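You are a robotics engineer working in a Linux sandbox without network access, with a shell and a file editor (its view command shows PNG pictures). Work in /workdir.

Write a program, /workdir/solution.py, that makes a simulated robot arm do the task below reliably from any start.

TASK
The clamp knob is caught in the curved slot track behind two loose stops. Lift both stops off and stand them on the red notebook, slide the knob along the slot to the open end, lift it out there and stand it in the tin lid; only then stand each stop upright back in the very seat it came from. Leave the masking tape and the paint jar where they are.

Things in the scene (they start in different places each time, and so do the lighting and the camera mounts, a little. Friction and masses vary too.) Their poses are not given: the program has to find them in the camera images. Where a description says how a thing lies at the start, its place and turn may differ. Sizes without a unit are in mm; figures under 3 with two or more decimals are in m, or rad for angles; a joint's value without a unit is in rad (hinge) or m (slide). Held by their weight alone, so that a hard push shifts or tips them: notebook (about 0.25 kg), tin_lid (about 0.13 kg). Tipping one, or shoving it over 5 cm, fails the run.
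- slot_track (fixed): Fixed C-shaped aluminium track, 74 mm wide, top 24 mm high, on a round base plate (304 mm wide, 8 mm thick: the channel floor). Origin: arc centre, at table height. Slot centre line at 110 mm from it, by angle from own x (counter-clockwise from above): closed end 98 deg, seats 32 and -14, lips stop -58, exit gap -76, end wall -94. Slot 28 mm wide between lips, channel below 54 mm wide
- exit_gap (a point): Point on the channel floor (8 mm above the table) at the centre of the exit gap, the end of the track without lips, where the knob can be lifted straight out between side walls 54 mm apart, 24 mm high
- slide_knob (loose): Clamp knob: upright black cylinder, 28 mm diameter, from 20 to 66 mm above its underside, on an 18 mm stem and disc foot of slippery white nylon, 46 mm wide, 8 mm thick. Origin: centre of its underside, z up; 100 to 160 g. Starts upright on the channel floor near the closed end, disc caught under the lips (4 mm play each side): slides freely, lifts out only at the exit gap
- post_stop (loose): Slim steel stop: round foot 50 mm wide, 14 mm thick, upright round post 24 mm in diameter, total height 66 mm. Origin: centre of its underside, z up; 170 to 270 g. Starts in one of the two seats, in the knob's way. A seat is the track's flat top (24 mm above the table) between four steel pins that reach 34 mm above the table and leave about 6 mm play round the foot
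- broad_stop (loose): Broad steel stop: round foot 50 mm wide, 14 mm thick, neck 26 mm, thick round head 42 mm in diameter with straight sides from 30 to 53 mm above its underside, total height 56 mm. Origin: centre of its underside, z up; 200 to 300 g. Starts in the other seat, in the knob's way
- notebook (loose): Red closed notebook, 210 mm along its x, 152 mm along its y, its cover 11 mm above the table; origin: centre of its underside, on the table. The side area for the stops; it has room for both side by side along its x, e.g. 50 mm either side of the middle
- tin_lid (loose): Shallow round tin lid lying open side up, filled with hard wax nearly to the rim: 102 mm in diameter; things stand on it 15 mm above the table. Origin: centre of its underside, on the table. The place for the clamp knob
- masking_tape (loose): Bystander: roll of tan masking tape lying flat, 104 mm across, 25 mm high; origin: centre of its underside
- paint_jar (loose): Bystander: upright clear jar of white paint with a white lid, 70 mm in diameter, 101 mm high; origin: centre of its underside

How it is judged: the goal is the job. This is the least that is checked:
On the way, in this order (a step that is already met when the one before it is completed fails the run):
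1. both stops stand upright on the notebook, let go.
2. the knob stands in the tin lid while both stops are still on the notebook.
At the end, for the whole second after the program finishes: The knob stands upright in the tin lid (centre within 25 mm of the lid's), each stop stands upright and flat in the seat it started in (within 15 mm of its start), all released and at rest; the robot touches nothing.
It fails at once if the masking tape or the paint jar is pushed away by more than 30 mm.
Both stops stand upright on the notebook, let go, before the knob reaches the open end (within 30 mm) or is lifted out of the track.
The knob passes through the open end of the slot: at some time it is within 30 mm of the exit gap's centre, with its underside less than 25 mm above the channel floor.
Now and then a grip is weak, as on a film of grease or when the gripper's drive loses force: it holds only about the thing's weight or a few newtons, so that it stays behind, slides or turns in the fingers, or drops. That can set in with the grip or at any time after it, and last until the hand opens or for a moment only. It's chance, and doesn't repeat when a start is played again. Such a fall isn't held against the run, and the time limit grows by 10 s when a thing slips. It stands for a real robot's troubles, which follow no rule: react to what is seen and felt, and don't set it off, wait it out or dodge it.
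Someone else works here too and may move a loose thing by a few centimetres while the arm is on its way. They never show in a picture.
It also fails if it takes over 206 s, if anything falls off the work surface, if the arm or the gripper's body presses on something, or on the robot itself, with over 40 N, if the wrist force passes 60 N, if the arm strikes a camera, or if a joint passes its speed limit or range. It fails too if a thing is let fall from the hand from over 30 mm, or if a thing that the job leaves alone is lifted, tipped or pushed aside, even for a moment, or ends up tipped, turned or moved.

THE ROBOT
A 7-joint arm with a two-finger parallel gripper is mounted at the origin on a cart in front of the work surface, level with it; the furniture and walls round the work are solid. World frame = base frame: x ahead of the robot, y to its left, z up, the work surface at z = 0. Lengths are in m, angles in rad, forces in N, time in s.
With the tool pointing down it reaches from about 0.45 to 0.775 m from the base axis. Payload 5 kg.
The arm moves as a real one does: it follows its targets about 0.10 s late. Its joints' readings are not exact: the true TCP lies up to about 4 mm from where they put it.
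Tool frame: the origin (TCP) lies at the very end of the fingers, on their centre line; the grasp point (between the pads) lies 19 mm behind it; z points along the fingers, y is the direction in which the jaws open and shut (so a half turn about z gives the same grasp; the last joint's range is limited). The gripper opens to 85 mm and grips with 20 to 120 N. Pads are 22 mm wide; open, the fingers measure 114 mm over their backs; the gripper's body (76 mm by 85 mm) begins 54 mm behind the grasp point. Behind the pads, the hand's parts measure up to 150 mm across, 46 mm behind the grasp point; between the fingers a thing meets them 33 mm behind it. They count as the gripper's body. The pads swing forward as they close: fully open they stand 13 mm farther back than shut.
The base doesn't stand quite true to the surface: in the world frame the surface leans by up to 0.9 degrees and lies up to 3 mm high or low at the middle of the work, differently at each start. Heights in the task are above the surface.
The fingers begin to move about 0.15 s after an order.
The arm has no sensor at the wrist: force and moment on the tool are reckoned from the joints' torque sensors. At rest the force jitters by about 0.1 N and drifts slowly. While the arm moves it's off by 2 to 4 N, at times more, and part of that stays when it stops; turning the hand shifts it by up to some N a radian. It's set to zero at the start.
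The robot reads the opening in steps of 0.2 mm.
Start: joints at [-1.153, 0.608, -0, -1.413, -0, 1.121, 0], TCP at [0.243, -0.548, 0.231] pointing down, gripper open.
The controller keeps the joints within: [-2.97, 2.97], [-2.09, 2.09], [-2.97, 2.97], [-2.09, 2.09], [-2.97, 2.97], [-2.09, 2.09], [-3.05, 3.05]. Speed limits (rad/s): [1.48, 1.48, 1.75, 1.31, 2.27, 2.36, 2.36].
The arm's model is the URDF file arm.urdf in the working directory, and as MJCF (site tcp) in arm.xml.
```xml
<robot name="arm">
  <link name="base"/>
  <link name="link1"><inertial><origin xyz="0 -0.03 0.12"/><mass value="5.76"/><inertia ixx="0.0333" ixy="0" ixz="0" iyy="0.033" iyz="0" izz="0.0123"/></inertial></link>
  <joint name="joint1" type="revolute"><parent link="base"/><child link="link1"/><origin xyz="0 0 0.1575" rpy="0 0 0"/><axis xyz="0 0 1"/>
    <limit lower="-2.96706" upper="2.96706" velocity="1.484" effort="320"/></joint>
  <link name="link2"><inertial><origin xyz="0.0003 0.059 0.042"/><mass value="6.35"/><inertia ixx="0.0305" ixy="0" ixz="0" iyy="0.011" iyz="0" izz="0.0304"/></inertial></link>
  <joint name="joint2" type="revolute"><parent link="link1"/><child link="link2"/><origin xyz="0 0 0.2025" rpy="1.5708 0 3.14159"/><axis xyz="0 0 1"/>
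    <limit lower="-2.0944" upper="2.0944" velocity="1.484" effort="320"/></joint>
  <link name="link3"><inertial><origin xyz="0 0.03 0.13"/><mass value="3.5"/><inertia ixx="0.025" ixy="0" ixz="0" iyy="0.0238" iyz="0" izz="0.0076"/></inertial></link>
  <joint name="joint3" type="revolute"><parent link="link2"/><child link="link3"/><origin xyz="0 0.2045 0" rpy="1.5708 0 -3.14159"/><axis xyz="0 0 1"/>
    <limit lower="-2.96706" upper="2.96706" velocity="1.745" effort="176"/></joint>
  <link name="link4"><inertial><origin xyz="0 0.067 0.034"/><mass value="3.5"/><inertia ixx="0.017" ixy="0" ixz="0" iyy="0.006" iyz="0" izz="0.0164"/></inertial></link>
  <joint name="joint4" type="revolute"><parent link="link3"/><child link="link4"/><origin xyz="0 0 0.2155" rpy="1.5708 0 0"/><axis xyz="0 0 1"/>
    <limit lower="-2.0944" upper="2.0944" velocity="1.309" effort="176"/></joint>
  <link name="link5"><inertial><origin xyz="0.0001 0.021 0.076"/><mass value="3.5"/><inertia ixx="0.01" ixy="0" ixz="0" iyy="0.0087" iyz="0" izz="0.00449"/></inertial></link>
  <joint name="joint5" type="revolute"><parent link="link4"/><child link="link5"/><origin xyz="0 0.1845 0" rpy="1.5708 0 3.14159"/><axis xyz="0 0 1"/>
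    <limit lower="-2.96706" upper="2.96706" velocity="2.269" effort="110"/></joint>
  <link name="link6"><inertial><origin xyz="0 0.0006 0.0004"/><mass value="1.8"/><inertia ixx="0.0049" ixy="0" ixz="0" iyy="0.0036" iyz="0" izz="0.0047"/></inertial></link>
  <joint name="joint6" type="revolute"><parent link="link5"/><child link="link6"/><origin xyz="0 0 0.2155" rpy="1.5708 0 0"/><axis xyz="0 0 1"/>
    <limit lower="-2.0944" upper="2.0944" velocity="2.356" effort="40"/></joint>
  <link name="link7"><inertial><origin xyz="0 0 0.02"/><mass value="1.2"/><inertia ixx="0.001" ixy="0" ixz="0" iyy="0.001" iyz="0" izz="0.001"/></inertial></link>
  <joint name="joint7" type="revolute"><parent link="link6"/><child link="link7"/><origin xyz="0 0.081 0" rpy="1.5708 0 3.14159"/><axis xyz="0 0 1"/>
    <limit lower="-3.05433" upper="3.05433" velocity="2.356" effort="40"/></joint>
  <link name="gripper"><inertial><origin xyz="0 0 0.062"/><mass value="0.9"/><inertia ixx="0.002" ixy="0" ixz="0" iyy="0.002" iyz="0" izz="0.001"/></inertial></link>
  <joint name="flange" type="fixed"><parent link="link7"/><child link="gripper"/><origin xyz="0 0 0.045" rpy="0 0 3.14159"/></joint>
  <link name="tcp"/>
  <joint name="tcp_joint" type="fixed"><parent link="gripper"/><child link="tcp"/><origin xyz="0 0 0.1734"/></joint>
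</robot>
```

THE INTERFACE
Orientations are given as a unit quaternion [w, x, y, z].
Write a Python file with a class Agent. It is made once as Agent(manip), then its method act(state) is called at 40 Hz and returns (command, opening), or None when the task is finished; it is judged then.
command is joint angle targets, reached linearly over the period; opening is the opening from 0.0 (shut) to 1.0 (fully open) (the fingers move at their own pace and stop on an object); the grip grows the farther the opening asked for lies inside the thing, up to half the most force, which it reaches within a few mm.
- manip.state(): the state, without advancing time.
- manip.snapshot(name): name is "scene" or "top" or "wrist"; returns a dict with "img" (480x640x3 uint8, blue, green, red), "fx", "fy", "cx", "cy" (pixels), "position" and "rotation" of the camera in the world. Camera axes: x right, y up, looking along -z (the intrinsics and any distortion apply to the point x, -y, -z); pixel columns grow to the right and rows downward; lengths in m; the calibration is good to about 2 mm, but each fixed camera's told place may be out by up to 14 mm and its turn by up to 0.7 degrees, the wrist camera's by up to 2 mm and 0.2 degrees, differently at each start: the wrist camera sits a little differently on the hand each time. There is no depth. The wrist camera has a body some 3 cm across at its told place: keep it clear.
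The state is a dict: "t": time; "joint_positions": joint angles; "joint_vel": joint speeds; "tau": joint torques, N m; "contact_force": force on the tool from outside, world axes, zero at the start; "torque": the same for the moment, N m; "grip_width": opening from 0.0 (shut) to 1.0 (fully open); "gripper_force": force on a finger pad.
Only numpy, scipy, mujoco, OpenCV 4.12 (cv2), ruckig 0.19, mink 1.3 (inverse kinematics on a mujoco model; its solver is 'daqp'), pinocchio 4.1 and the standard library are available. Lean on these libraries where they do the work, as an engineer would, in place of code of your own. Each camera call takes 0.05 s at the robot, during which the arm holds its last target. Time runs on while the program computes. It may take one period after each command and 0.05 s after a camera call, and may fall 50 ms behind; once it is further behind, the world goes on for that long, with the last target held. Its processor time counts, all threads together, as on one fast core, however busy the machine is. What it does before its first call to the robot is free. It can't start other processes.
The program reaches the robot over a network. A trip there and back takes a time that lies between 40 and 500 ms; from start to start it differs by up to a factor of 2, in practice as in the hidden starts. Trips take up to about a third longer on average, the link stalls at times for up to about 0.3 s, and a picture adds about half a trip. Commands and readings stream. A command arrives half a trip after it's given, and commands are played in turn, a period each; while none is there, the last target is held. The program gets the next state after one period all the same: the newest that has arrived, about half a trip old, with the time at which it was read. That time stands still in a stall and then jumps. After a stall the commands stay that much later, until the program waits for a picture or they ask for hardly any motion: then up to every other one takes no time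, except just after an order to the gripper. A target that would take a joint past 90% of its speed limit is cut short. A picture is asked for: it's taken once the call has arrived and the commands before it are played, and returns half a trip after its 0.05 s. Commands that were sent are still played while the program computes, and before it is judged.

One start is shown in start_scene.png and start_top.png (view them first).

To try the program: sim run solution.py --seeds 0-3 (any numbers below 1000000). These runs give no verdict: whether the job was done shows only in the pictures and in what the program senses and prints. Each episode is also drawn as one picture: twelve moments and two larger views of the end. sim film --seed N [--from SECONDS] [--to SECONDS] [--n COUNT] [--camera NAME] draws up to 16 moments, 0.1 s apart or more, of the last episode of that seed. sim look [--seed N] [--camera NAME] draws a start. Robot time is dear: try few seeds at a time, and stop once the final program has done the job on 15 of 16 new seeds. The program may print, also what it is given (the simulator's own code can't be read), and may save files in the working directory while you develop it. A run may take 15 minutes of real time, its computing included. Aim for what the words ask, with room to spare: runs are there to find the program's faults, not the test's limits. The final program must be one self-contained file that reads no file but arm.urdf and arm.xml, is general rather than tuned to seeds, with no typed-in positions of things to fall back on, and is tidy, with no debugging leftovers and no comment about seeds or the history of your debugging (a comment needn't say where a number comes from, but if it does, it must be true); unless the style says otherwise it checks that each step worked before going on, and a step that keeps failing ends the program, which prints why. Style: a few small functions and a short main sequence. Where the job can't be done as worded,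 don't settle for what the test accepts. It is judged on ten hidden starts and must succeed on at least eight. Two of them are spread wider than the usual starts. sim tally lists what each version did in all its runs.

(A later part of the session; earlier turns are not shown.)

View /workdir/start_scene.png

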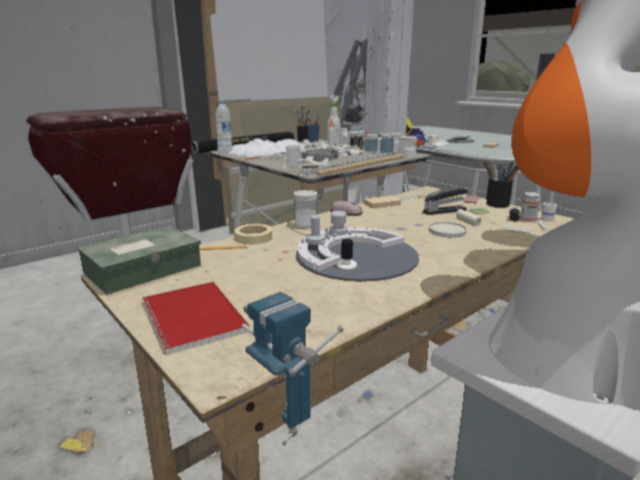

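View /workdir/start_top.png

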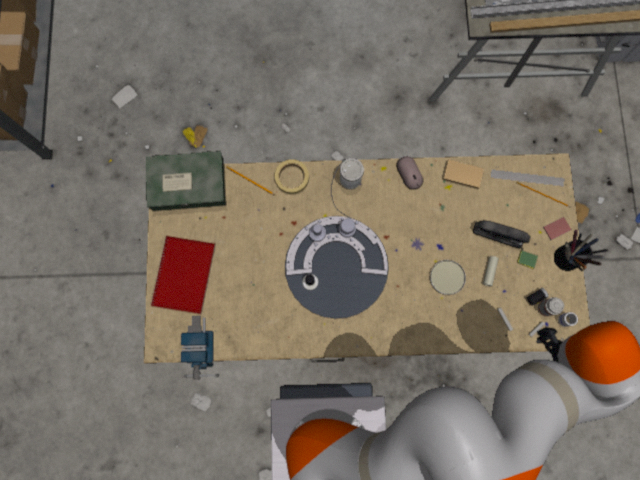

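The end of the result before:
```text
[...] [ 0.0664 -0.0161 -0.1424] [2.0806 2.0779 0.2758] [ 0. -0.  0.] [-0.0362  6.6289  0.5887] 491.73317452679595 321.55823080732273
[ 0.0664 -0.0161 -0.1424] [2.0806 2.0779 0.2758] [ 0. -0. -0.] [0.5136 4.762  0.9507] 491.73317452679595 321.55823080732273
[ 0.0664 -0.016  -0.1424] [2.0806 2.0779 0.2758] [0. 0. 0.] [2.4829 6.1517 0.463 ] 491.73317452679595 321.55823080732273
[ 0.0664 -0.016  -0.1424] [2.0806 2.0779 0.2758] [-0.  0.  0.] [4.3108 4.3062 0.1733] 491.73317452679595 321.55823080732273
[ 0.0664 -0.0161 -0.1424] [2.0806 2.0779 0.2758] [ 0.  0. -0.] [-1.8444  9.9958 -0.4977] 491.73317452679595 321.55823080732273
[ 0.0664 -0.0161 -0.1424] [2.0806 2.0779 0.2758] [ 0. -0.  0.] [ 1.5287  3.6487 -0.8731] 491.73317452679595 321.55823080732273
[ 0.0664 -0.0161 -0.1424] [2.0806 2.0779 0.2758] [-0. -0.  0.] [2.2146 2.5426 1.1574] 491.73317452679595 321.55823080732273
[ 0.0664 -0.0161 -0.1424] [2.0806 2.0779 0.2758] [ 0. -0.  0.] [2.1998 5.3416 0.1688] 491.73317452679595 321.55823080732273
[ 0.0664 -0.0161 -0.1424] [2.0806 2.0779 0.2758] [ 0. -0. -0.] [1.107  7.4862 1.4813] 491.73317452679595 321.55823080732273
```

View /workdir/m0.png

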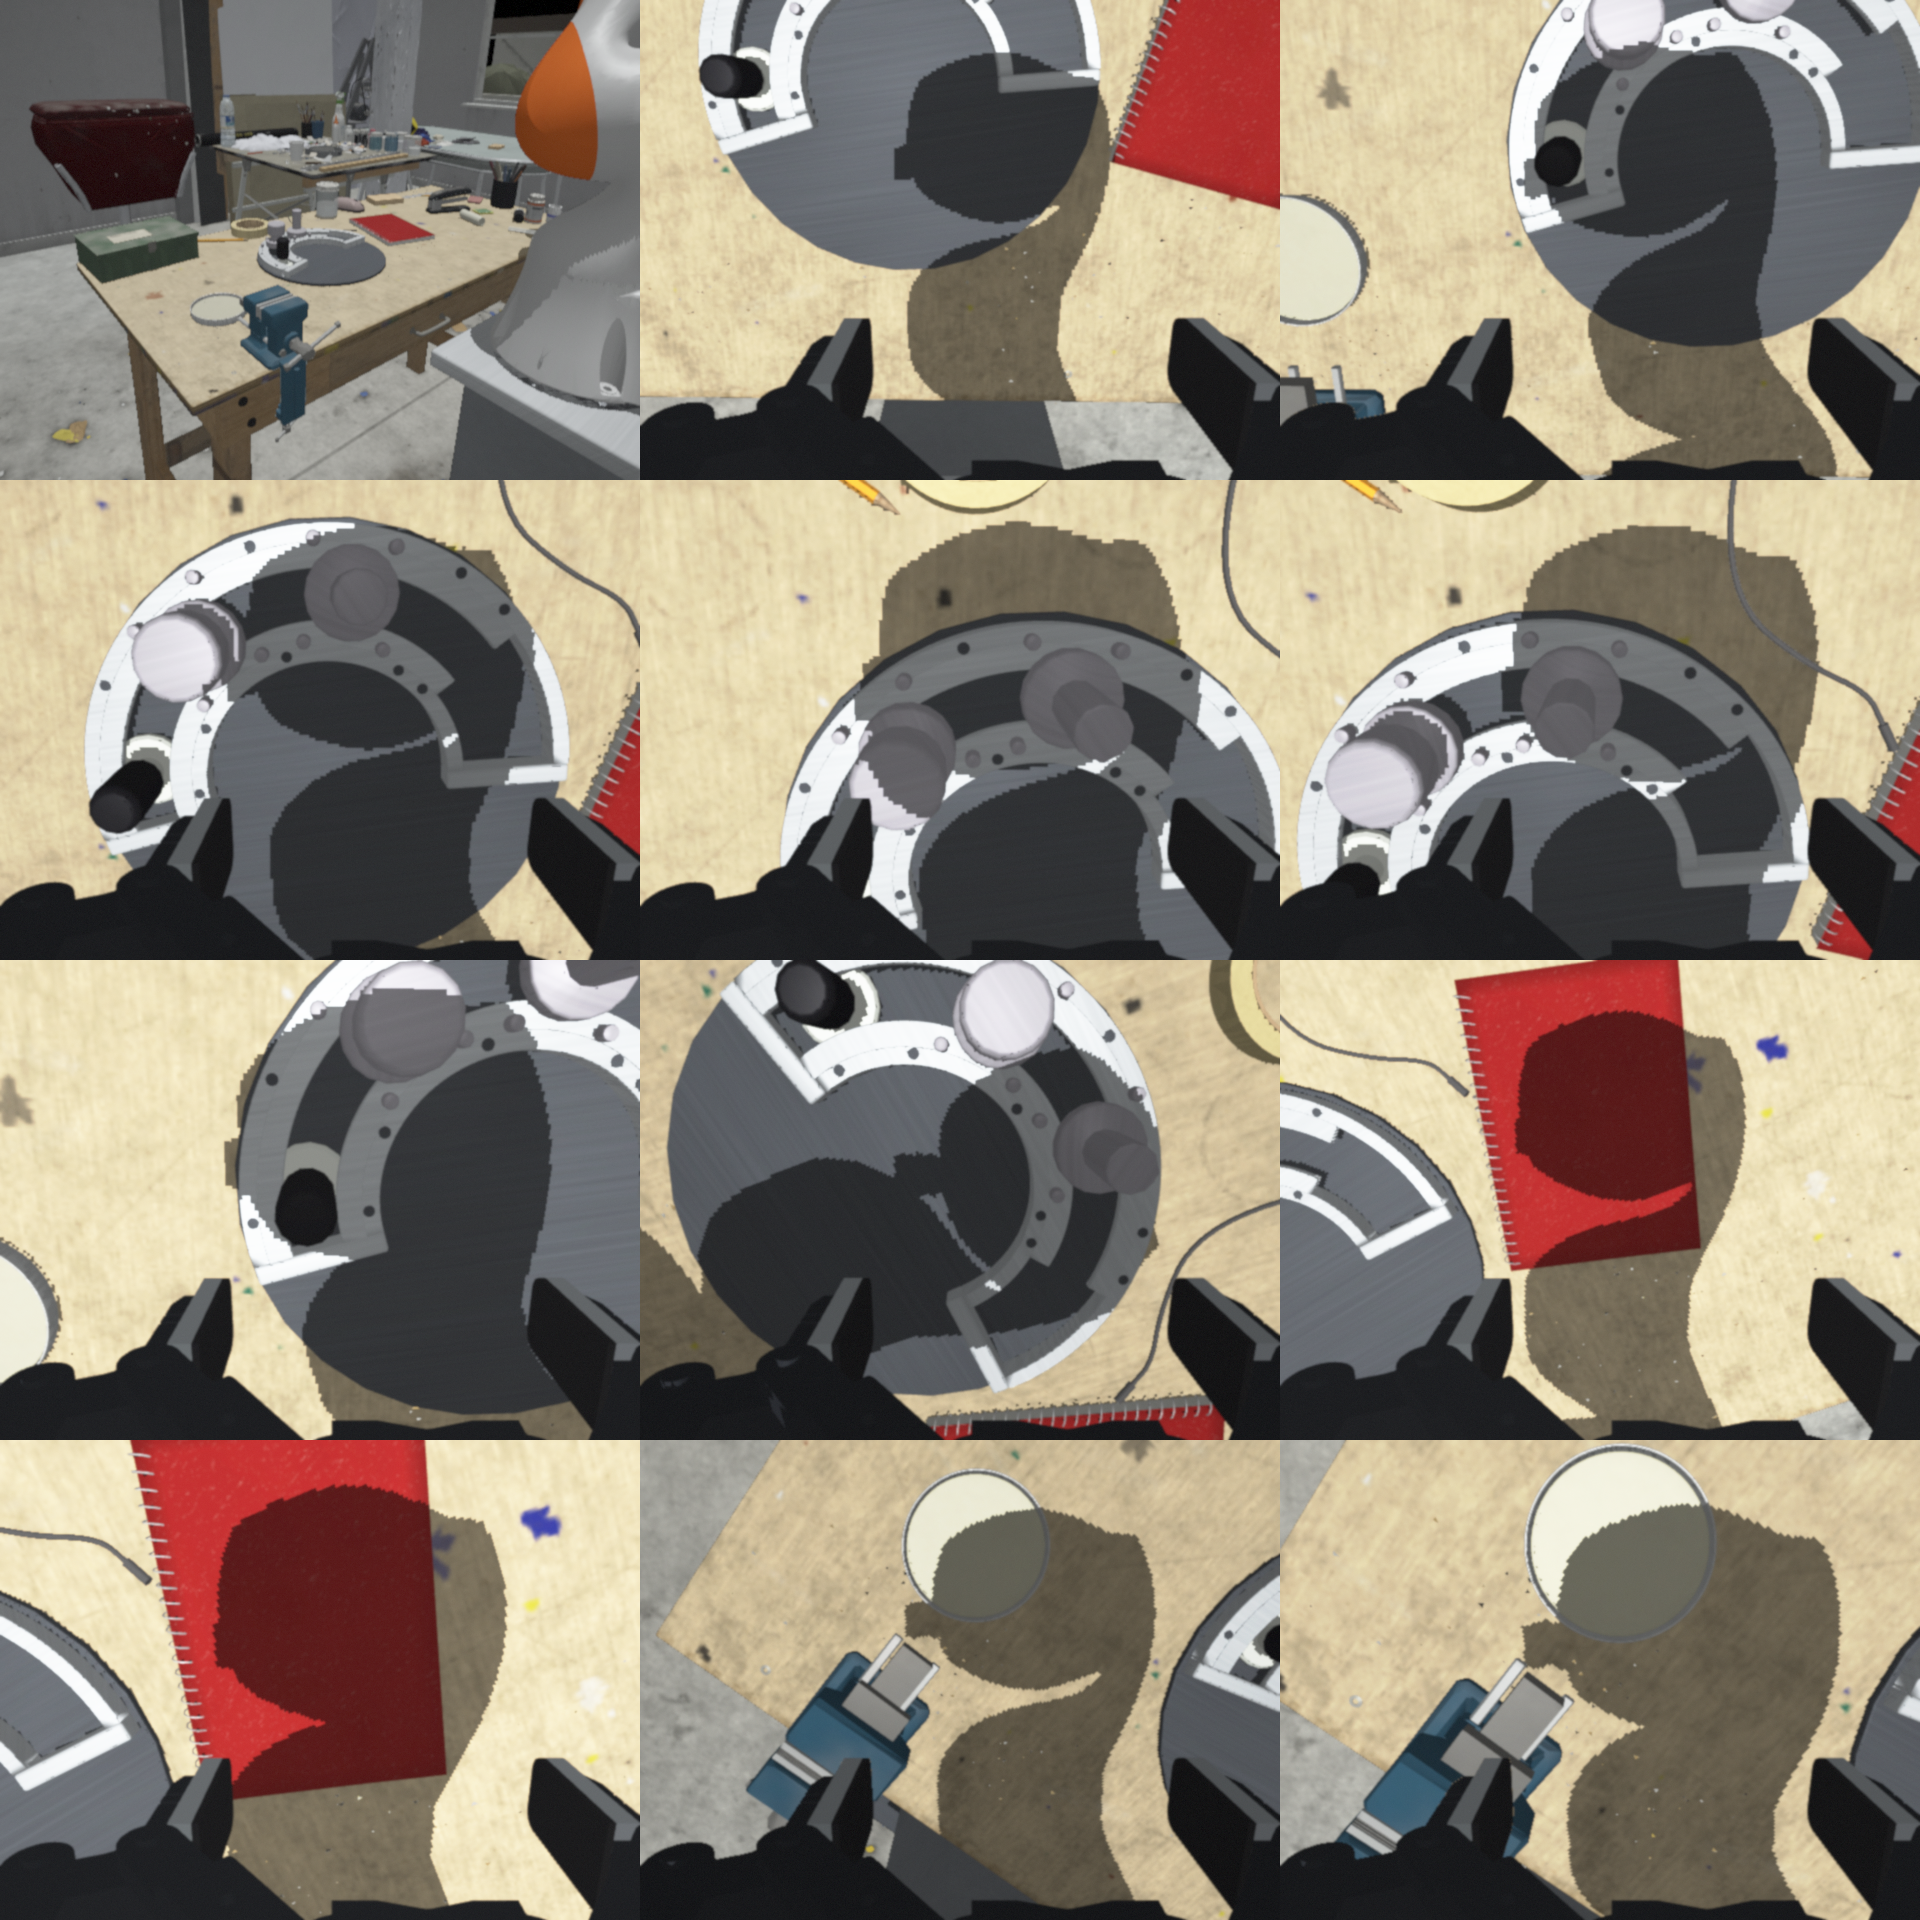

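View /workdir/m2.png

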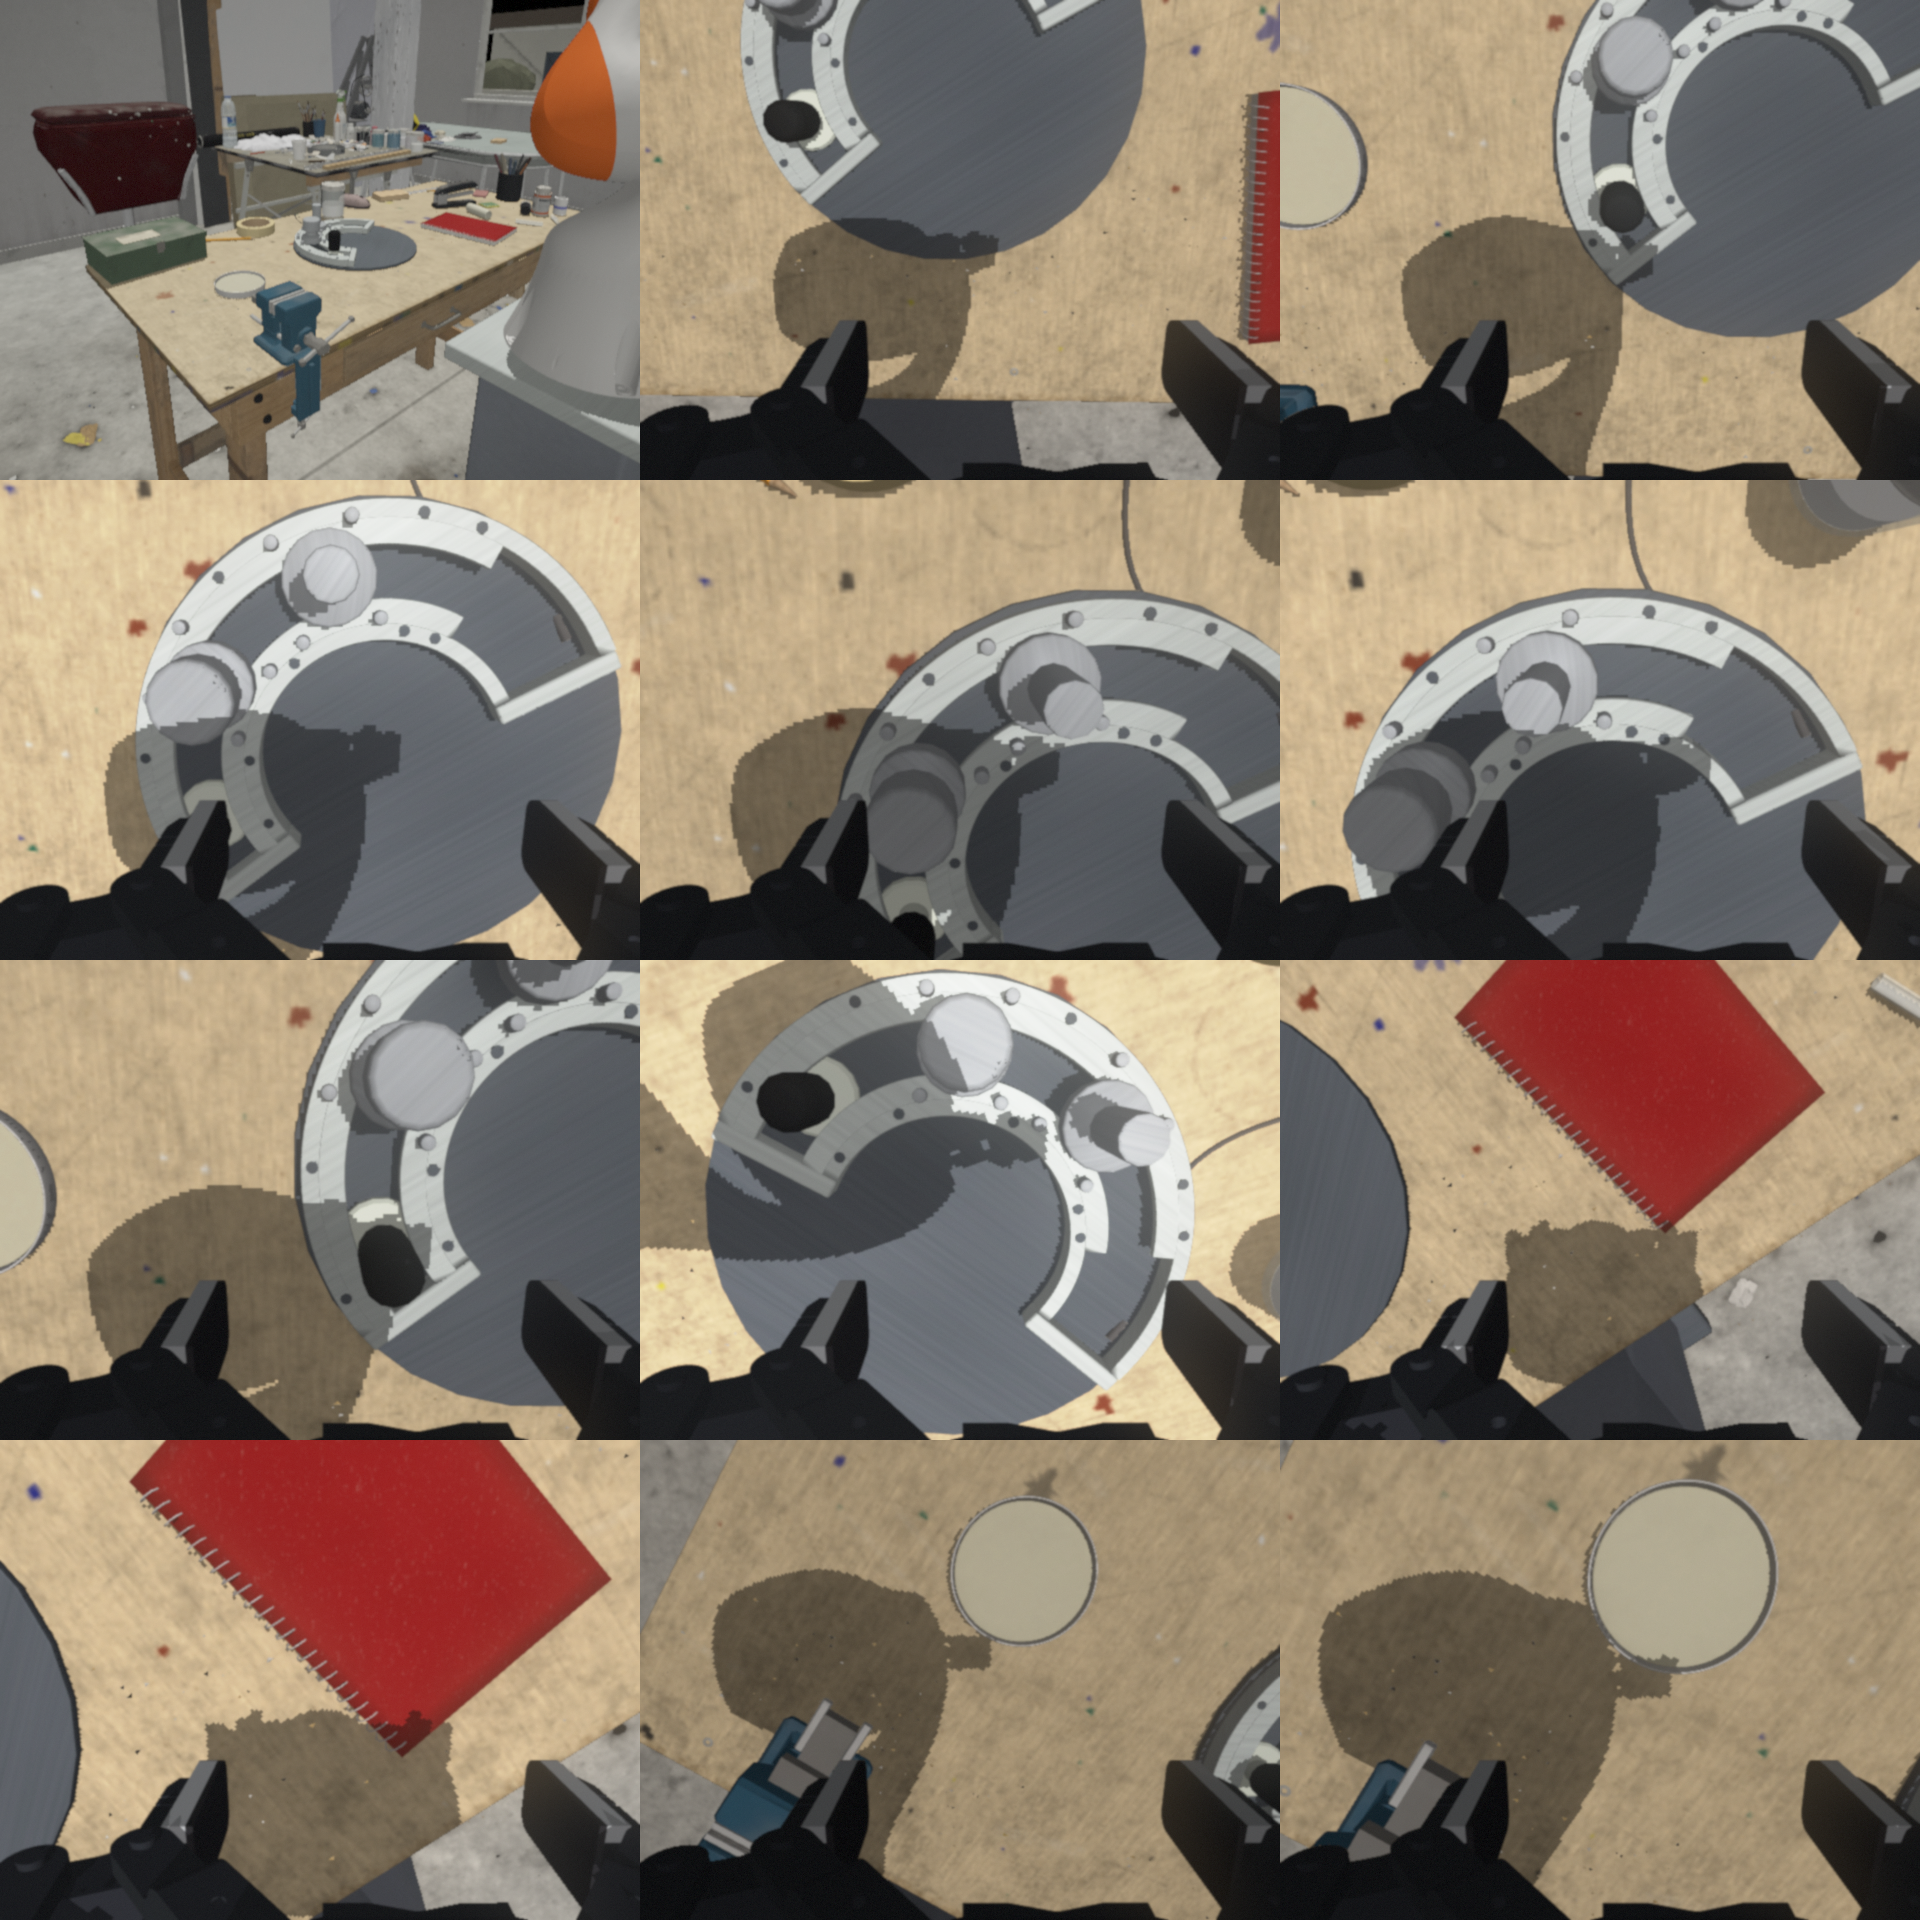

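```bash
cd /workdir; cat > vis.py <<'E'
from collections import namedtuple

import cv2
import mink
import mujoco
import numpy as np
import ruckig
from scipy.optimize import least_squares
from scipy.spatial.transform import Rotation

MM = 1e-3
UP = np.array([0.0, 0.0, 1.0])

Pose = namedtuple("Pose", "p R", defaults=[np.eye(3)])


def turn(angle):
    return Rotation.from_rotvec(angle * UP).as_matrix()


def heading(angle):
    return np.stack([np.cos(angle), np.sin(angle), np.zeros_like(angle)], -1)


def unit(v):
    return v / (np.linalg.norm(v, axis=-1, keepdims=True) + 1e-12)


def disc(radius, step):
    """Level offsets on a square grid, out to a radius."""
    n = int(radius / step)
    grid = np.mgrid[-n:n + 1, -n:n + 1, 0:1].reshape(3, -1).T * step
    return grid[np.linalg.norm(grid, axis=1) <= radius]


class Round:
    """A stack of cylinders, each given as (diameter, bottom, top) in mm."""

    def __init__(self, *cylinders):
        self.cylinders = np.array(cylinders) * [MM / 2, MM, MM]

    def edges(self, eye):
        """Points and tangents of the edges seen from eye, all in the own frame."""
        points, tangents = [], []
        for radius, low, high in self.cylinders:
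            out = heading(np.linspace(0, 2 * np.pi, 48, endpoint=False))
            for z in (low, high):
                points.append(radius * out + z * UP)
                tangents.append(np.cross(UP, out))
            graze = np.arccos(min(1, radius / np.hypot(*eye[:2])))
            heights = np.arange(low + 2 * MM, high, 4 * MM)[:, None]
            for side in (graze, -graze) if graze > 0.5 else ():
                points.append(radius * heading(np.arctan2(eye[1], eye[0]) + side) + heights * UP)
                tangents.append(np.ones_like(heights) * UP)
        points, tangents = np.vstack(points), np.vstack(tangents)
        seen = ~self.hides(points, eye)
        return points[seen], tangents[seen]

    def hides(self, points, eye):
        ray = eye - points
        nearest = -np.sum(points[:, :2] * ray[:, :2], 1) / np.sum(ray[:, :2] ** 2, 1)
        hidden = np.zeros(len(points), bool)
        for radius, low, high in self.cylinders:
            ends = np.sort((np.array([[low], [high]]) - points[:, 2]) / ray[:, 2], 0).clip(0, 1)
            closest = points + np.clip(nearest, *ends)[:, None] * ray
            hidden |= (ends[1] - ends[0] > 1e-6) & (np.hypot(*closest.T[:2]) < radius - 0.05 * MM)
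        return hidden


class Track:
    """Upper edges of the slot track and its base plate."""

    def __init__(self):
        points, normals = [], []
        for radius, facing, start, end, z in [(147, 1, -94, 98, 24), (73, -1, -94, 98, 24),
                                              (124, -1, -58, 98, 24), (96, 1, -58, 98, 24),
                                              (137, -1, -94, -58, 24), (83, 1, -94, -58, 24),
                                              (152, 1, 110, 255, 8)]:
            out = heading(np.radians(np.arange(start + 1, end, 2)))
            points.append((radius * out + z * UP) * MM)
            normals.append(facing * out)
        for angle, facing, inner, outer, beyond in [(98, -1, 96, 124, 0), (98, 1, 73, 147, 10),
                                                    (-94, 1, 83, 137, 0), (-94, -1, 73, 147, 10),
                                                    (-58, -1, 83, 96, 0), (-58, -1, 124, 137, 0)]:
            radii = np.arange(inner + 2, outer - 1, 2)[:, None]
            out, normal = heading(np.radians([angle, angle + 90 * facing]))
            points.append((radii * out + beyond * normal + 24 * UP) * MM)
            normals.append(np.ones_like(radii) * normal)
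        self.points, self.normals = np.vstack(points), np.vstack(normals)

    def edges(self, eye):
        """Only edges whose wall faces away from eye: they look sharp in any light."""
        sharp = np.sum(unit(eye - self.points) * self.normals, 1) < 0.03
        return self.points[sharp], np.cross(UP, self.normals[sharp])


class View:
    """A picture, its camera and its edges (of log brightness, so shadows keep theirs)."""

    def __init__(self, shot):
        self.img = shot["img"].astype(np.float32)
        self.eye = np.array(shot["position"])
        self.R = Rotation.from_quat(shot["rotation"], scalar_first=True).as_matrix() * [1, -1, -1]
        self.focal = np.array([shot["fx"], shot["fy"]])
        self.centre = np.array([shot["cx"], shot["cy"]])
        smooth = cv2.GaussianBlur(self.img, (0, 0), 0.8)
        gx, gy = (cv2.Sobel(smooth, -1, *order, scale=1 / 8) for order in ((1, 0), (0, 1)))
        self.slope = gx, gy
        gx, gy = gx / (smooth + 20), gy / (smooth + 20)
        tensor = np.dstack([(gx * gx - gy * gy).mean(2), (2 * gx * gy).mean(2)])
        self.grain = tensor / ((gx * gx + gy * gy).mean(2, keepdims=True) + 0.012 ** 2)

    def project(self, points):
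        local = (points - self.eye) @ self.R
        return local[..., :2] / local[..., 2:] * self.focal + self.centre

    def on_plane(self, pixels, z):
        rays = np.c_[(pixels - self.centre) / self.focal, np.ones(len(pixels))] @ self.R.T
        return self.eye + rays * (z - self.eye[2]) / rays[:, 2:]

    def outline(self, shape, pose):
        """World points on the shape's edges, and the edges' normals in the picture."""
        points, tangents = shape.edges((self.eye - pose.p) @ pose.R)
        points = points @ pose.R.T + pose.p
        along = unit(self.project(points + MM * tangents @ pose.R.T) - self.project(points))
        return points, along[:, ::-1] * [1, -1]


def sample(image, pixels):
    return cv2.remap(image, pixels.astype(np.float32), None, cv2.INTER_LINEAR)


def agreement(view, shape, pose, shifts=np.zeros((1, 3))):
    """For each shift of the pose, how well the outline lies on edges: 0 by chance, 1 at best."""
    points, normals = view.outline(shape, pose)
    nx, ny = normals.T
    grain = sample(view.grain, view.project(points + shifts[:, None]))
    return np.einsum("spk,pk->s", grain, np.c_[nx * nx - ny * ny, 2 * nx * ny]) / len(points)


def search(view, shape, poses, shifts):
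    """The best of all poses, each tried with all shifts."""
    scores = np.array([agreement(view, shape, pose, shifts) for pose in poses])
    i, j = np.unravel_index(scores.argmax(), scores.shape)
    return Pose(poses[i].p + shifts[j], poses[i].R)


def nearest_edges(view, pixels, normals, reach):
    """Where an edge crosses each normal within reach pixels, and whether one does."""
    steps = np.arange(-reach, reach + 0.1, 0.25)
    line = pixels[:, None] + steps[:, None] * normals[:, None]
    gx, gy = (sample(g, line) for g in view.slope)
    nx, ny = normals.T[:, :, None, None]
    across, along = (np.linalg.norm(g, axis=2) for g in (gx * nx + gy * ny, gx * ny - gy * nx))
    across = cv2.GaussianBlur(across, (9, 1), 2)
    peak = (across >= np.roll(across, 1, 1)) & (across > np.roll(across, -1, 1)) & (across > 2 * along + 1)
    peak[:, [0, -1]] = False
    merit = peak * np.sqrt(across) * np.exp(-(steps / reach) ** 2)
    return line[np.arange(len(line)), merit.argmax(1)], peak.any(1)


def refine(view, shape, pose, shift=(10, 10, 2), lean=0.3):
    """Fit the pose to the edges; shift (mm) and lean (deg) say how far out it is likely to be."""
    spread = np.r_[np.array(shift) * MM, np.radians([lean, lean, 2])]
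    start, change = pose, np.zeros(6)

    def changed(x):
        return Pose(start.p + (x * spread)[:3], Rotation.from_rotvec((x * spread)[3:]).as_matrix() @ start.R)

    def misfit(x):
        p, R = changed(x)
        return np.r_[np.sum((view.project(own @ R.T + p) - edges) * normals, 1)[found] / 2, x / 2]

    for reach in (8, 5, 3, 3):
        points, normals = view.outline(shape, pose)
        edges, found = nearest_edges(view, view.project(points), normals, reach)
        own = (points - pose.p) @ pose.R
        change = least_squares(misfit, change, loss="soft_l1", f_scale=0.3, max_nfev=12).x
        pose = changed(change)
    return pose, agreement(view, shape, pose)[0]

TRACK = Track()
PLATE = Round((304, 7, 8))
LID = Round((100, 15, 16))
POST = Round((50, 0, 14), (24, 14, 66))
BROAD = Round((50, 0, 14), (26, 14, 30), (42, 30, 54))
KNOB = Round((46, 0, 8), (18, 8, 20), (28, 20, 66))
E
cat > t1.py <<'E'
from vis import *
import pickle,glob,time
np.set_printoptions(precision=1,suppress=True,linewidth=170)
def draw(img,v,s,p,col=(0,255,0),k=1):
    for u in v.project(v.outline(s,p)[0]): cv2.circle(img,tuple(np.round(((u+.5)*k-.5)*16).astype(int)),14,col,-1,cv2.LINE_AA,4)
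if __name__=='__main__':
  out=[]
  for f in sorted(glob.glob('d/p1_*')):
    L=pickle.load(open(f,'rb'))[0]
    t=time.time();v=View(L[0])
    p=search(v,PLATE,[Pose(np.array([.55,0,0]))],disc(.3,.004))
    p=search(v,TRACK,[Pose(p.p,turn(a)) for a in np.radians(np.arange(-180,180,2))],disc(.006,.002))
    print(p.p*1e3,Rotation.from_matrix(p.R).as_euler('xyz',True),agreement(v,TRACK,p),time.time()-t)
    for i in (4,2,3,5,6,7,8):
        v=View(L[i]);img=cv2.resize(L[i]['img'],None,fx=1.5,fy=1.5,interpolation=cv2.INTER_CUBIC)
        q=search(v,TRACK,[Pose(p.p,turn(a)@p.R) for a in np.radians(np.arange(-6,7,1))],disc(.04,.002))
        q,s=refine(v,TRACK,q,(10,10,5),1);draw(img,v,TRACK,q,k=1.5)
        print(i,q.p*1e3,Rotation.from_matrix(q.R).as_euler('zyx',True),round(s,2),end=' | ')
        for a in(32,-14):
            r=[]
            for S in(POST,BROAD):
                o=search(v,S,[Pose(q.p+q.R@(.11*heading(np.radians(a))+.024*UP),q.R)],disc(.01,.001));r.append(refine(v,S,o)+(S,))
            o,s,S=max(r,key=lambda x:x[1]);draw(img,v,S,o,(0,0,255),1.5)
            print([round(float(x[1]),2) for x in r],((o.p-q.p)@q.R-.11*heading(np.radians(a)))*1e3,end=' | ')
        o=search(v,KNOB,[Pose(q.p+q.R@(.11*heading(np.radians(a))+.008*UP),q.R) for a in range(50,95,3)],disc(.005,.001));o,s=refine(v,KNOB,o);draw(img,v,KNOB,o,(255,0,255),1.5)
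        print(round(s,2),(o.p-q.p)@q.R*1e3)
        if i in(4,8): out.append(img)
  cv2.imwrite('m.png',np.vstack([np.hstack(out[i:i+2]) for i in(0,2,4)]))
E
python3 t1.py
```

View /workdir/m.png

```text
[542.  44.   0.] [ 0.  0. 10.] [0.8] 0.36343860626220703
4 [546.6  55.2  -1.1] [8.2 0.6 0.1] 0.63 | [0.44, 0.79] [-1.8  1.3 18.6] | [0.69, 0.87] [ 0.6 -1.7 24.2] | 0.65 [ 14.3 115.   -7.2]
2 [551.7  54.6  -3.3] [ 5.4  2.4 -0.8] 0.48 | [0.0, 0.0] [-9.3 -3.1 23.6] | [0.0, 0.0] [-9.9  0.9 23.6] | 0.57 [  9.9 112.7   6. ]
3 [546.2  55.2  -2.4] [ 8.5 -2.4  0.2] 0.72 | [0.33, 0.66] [ 0.3 -1.7 16.7] | [0.15, 0.21] [ 2.1 -2.1 23.8] | 0.68 [ 18.6 109.9  -5.3]
5 [546.3  56.1  -3.1] [ 7.9 -0.5  0.1] 0.41 | [0.31, 0.68] [-3.3  1.1 21.3] | [0.68, 0.41] [-0.1 -1.5 21. ] | 0.22 [54.2 96.9  8.1]
6 [547.1  55.7  -2.3] [ 8. -0.  0.] 0.54 | [0.37, 0.8] [-2.6  2.  20.8] | [0.68, 0.56] [-0.1 -0.3 21.7] | 0.35 [74.7 84.1 25.2]
7 [546.2  55.2  -3. ] [ 9.3 -1.4 -0.1] 0.49 | [0.36, 0.71] [-0.3 -2.4 21.6] | [0.28, 0.24] [ 1.  -5.8 19.2] | 0.51 [ 19.5 109.3   9. ]
8 [547.7  56.3  -2.9] [ 8.6 -2.  -0. ] 0.75 | [0.31, 0.77] [ 0.2 -1.2 19.9] | [0.72, 0.4] [ 2.4 -3.7 17.9] | 0.48 [ 19.6 109.5   8.6]
[510.  86.   0.] [ 0.  0. -4.] [0.8] 0.2788662910461426
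4 [497.3  77.   -1.3] [-6.2 -0.   0.7] 0.64 | [0.41, 0.85] [ 0.2  1.5 14.2] | [0.82, 0.53] [-1.9 -1.6 16.4] | 0.49 [ 18.5 109.9   8.1]
2 [498.2  75.3  -0.8] [-6.1 -2.3  0. ] 0.66 | [0.08, 0.09] [ -7.5 -10.2  24.3] | [0.06, 0.07] [-12.5  -0.9  24.4] | 0.63 [ 21.4 114.5  -8.2]
3 [496.3  76.7  -0.9] [-5.8 -1.7 -0.1] 0.67 | [0.35, 0.67] [ 2.7 -2.5 10.1] | [0.54, 0.26] [ 1.6 -3.  15.4] | 0.72 [ 20.3 107.7  -1.8]
5 [496.3  77.9  -0.1] [-6.1  0.9  0.5] 0.35 | [0.39, 0.82] [-1.4  0.  19.3] | [0.73, 0.34] [-2.  -1.8 20.5] | 0.38 [ 27.9 108.1  30.3]
6 [497.2  77.5  -1.4] [-6.5  0.5  0.6] 0.5 | [0.41, 0.8] [-1.1  2.2 21.1] | [0.78, 0.43] [-2.1  0.4 20.1] | 0.3 [ 18.4 107.    5.7]
7 [496.3  76.6  -1.7] [-5.  -0.6  0. ] 0.45 | [0.44, 0.79] [ 2.  -2.7 18.9] | [0.14, 0.15] [-0.8 -3.6 22.1] | 0.64 [ 20.5 107.7  -0.7]
8 [499.5  77.1  -1.9] [-5.7 -1.3 -0.1] 0.81 | [0.41, 0.83] [ 2.6 -1.1 16.4] | [0.81, 0.37] [ 1.1 -3.  17.1] | 0.68 [ 19.8 109.5  -3.6]
[536.  -6.   0.] [ 0.  0. 32.] [0.8] 0.30356907844543457
4 [549.4 -28.3  -0.1] [31.5  0.4  0.3] 0.8 | [0.37, 0.77] [-0.5  1.5 18.3] | [0.78, 0.8] [ 0.8 -0.9 22.2] | 0.35 [ 22.2 106.5   6.3]
2 [550.3 -29.2  -1.1] [31.7 -0.6 -0.2] 0.46 | [0.25, 0.36] [ 0.7 -1.1 23.7] | [0.0, 0.0] [-8.5  5.2 24.1] | 0.66 [ 24.2 112.2  -3. ]
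3 [549.2 -28.7  -0.7] [32.8  0.1 -0.4] 0.55 | [0.43, 0.72] [ 0.9 -2.4 17.4] | [0.1, 0.11] [-0.4 -4.9 24.1] | 0.63 [ 22.4 108.5   7.6]
5 [548.5 -27.7   0.4] [31.1  1.6 -0.5] 0.46 | [0.37, 0.81] [-2.5  2.1 20.4] | [0.76, 0.59] [-0.6 -1.1 21.1] | 0.32 [ 19.  110.5   3.5]
6 [549.5 -27.8  -0.9] [30.6  0.9  0.1] 0.53 | [0.36, 0.81] [-2.3  4.3 21. ] | [0.78, 0.56] [ 0.3  1.7 21.1] | 0.17 [75.1 81.9  9.5]
7 [548.7 -28.5  -0.3] [32.9  0.4 -0.5] 0.48 | [0.37, 0.83] [ 0.8 -2.3 18.9] | [0.2, 0.2] [-0.7 -5.1 23.7] | 0.56 [ 19.6 109.5   3.4]
8 [549.4 -29.2   0. ] [31.9 -0.4  0. ] 0.77 | [0.36, 0.82] [ 1.  -1.  20.9] | [0.73, 0.46] [ 1.2 -4.7 15.1] | 0.59 [ 21.2 110.2   0.5]
```

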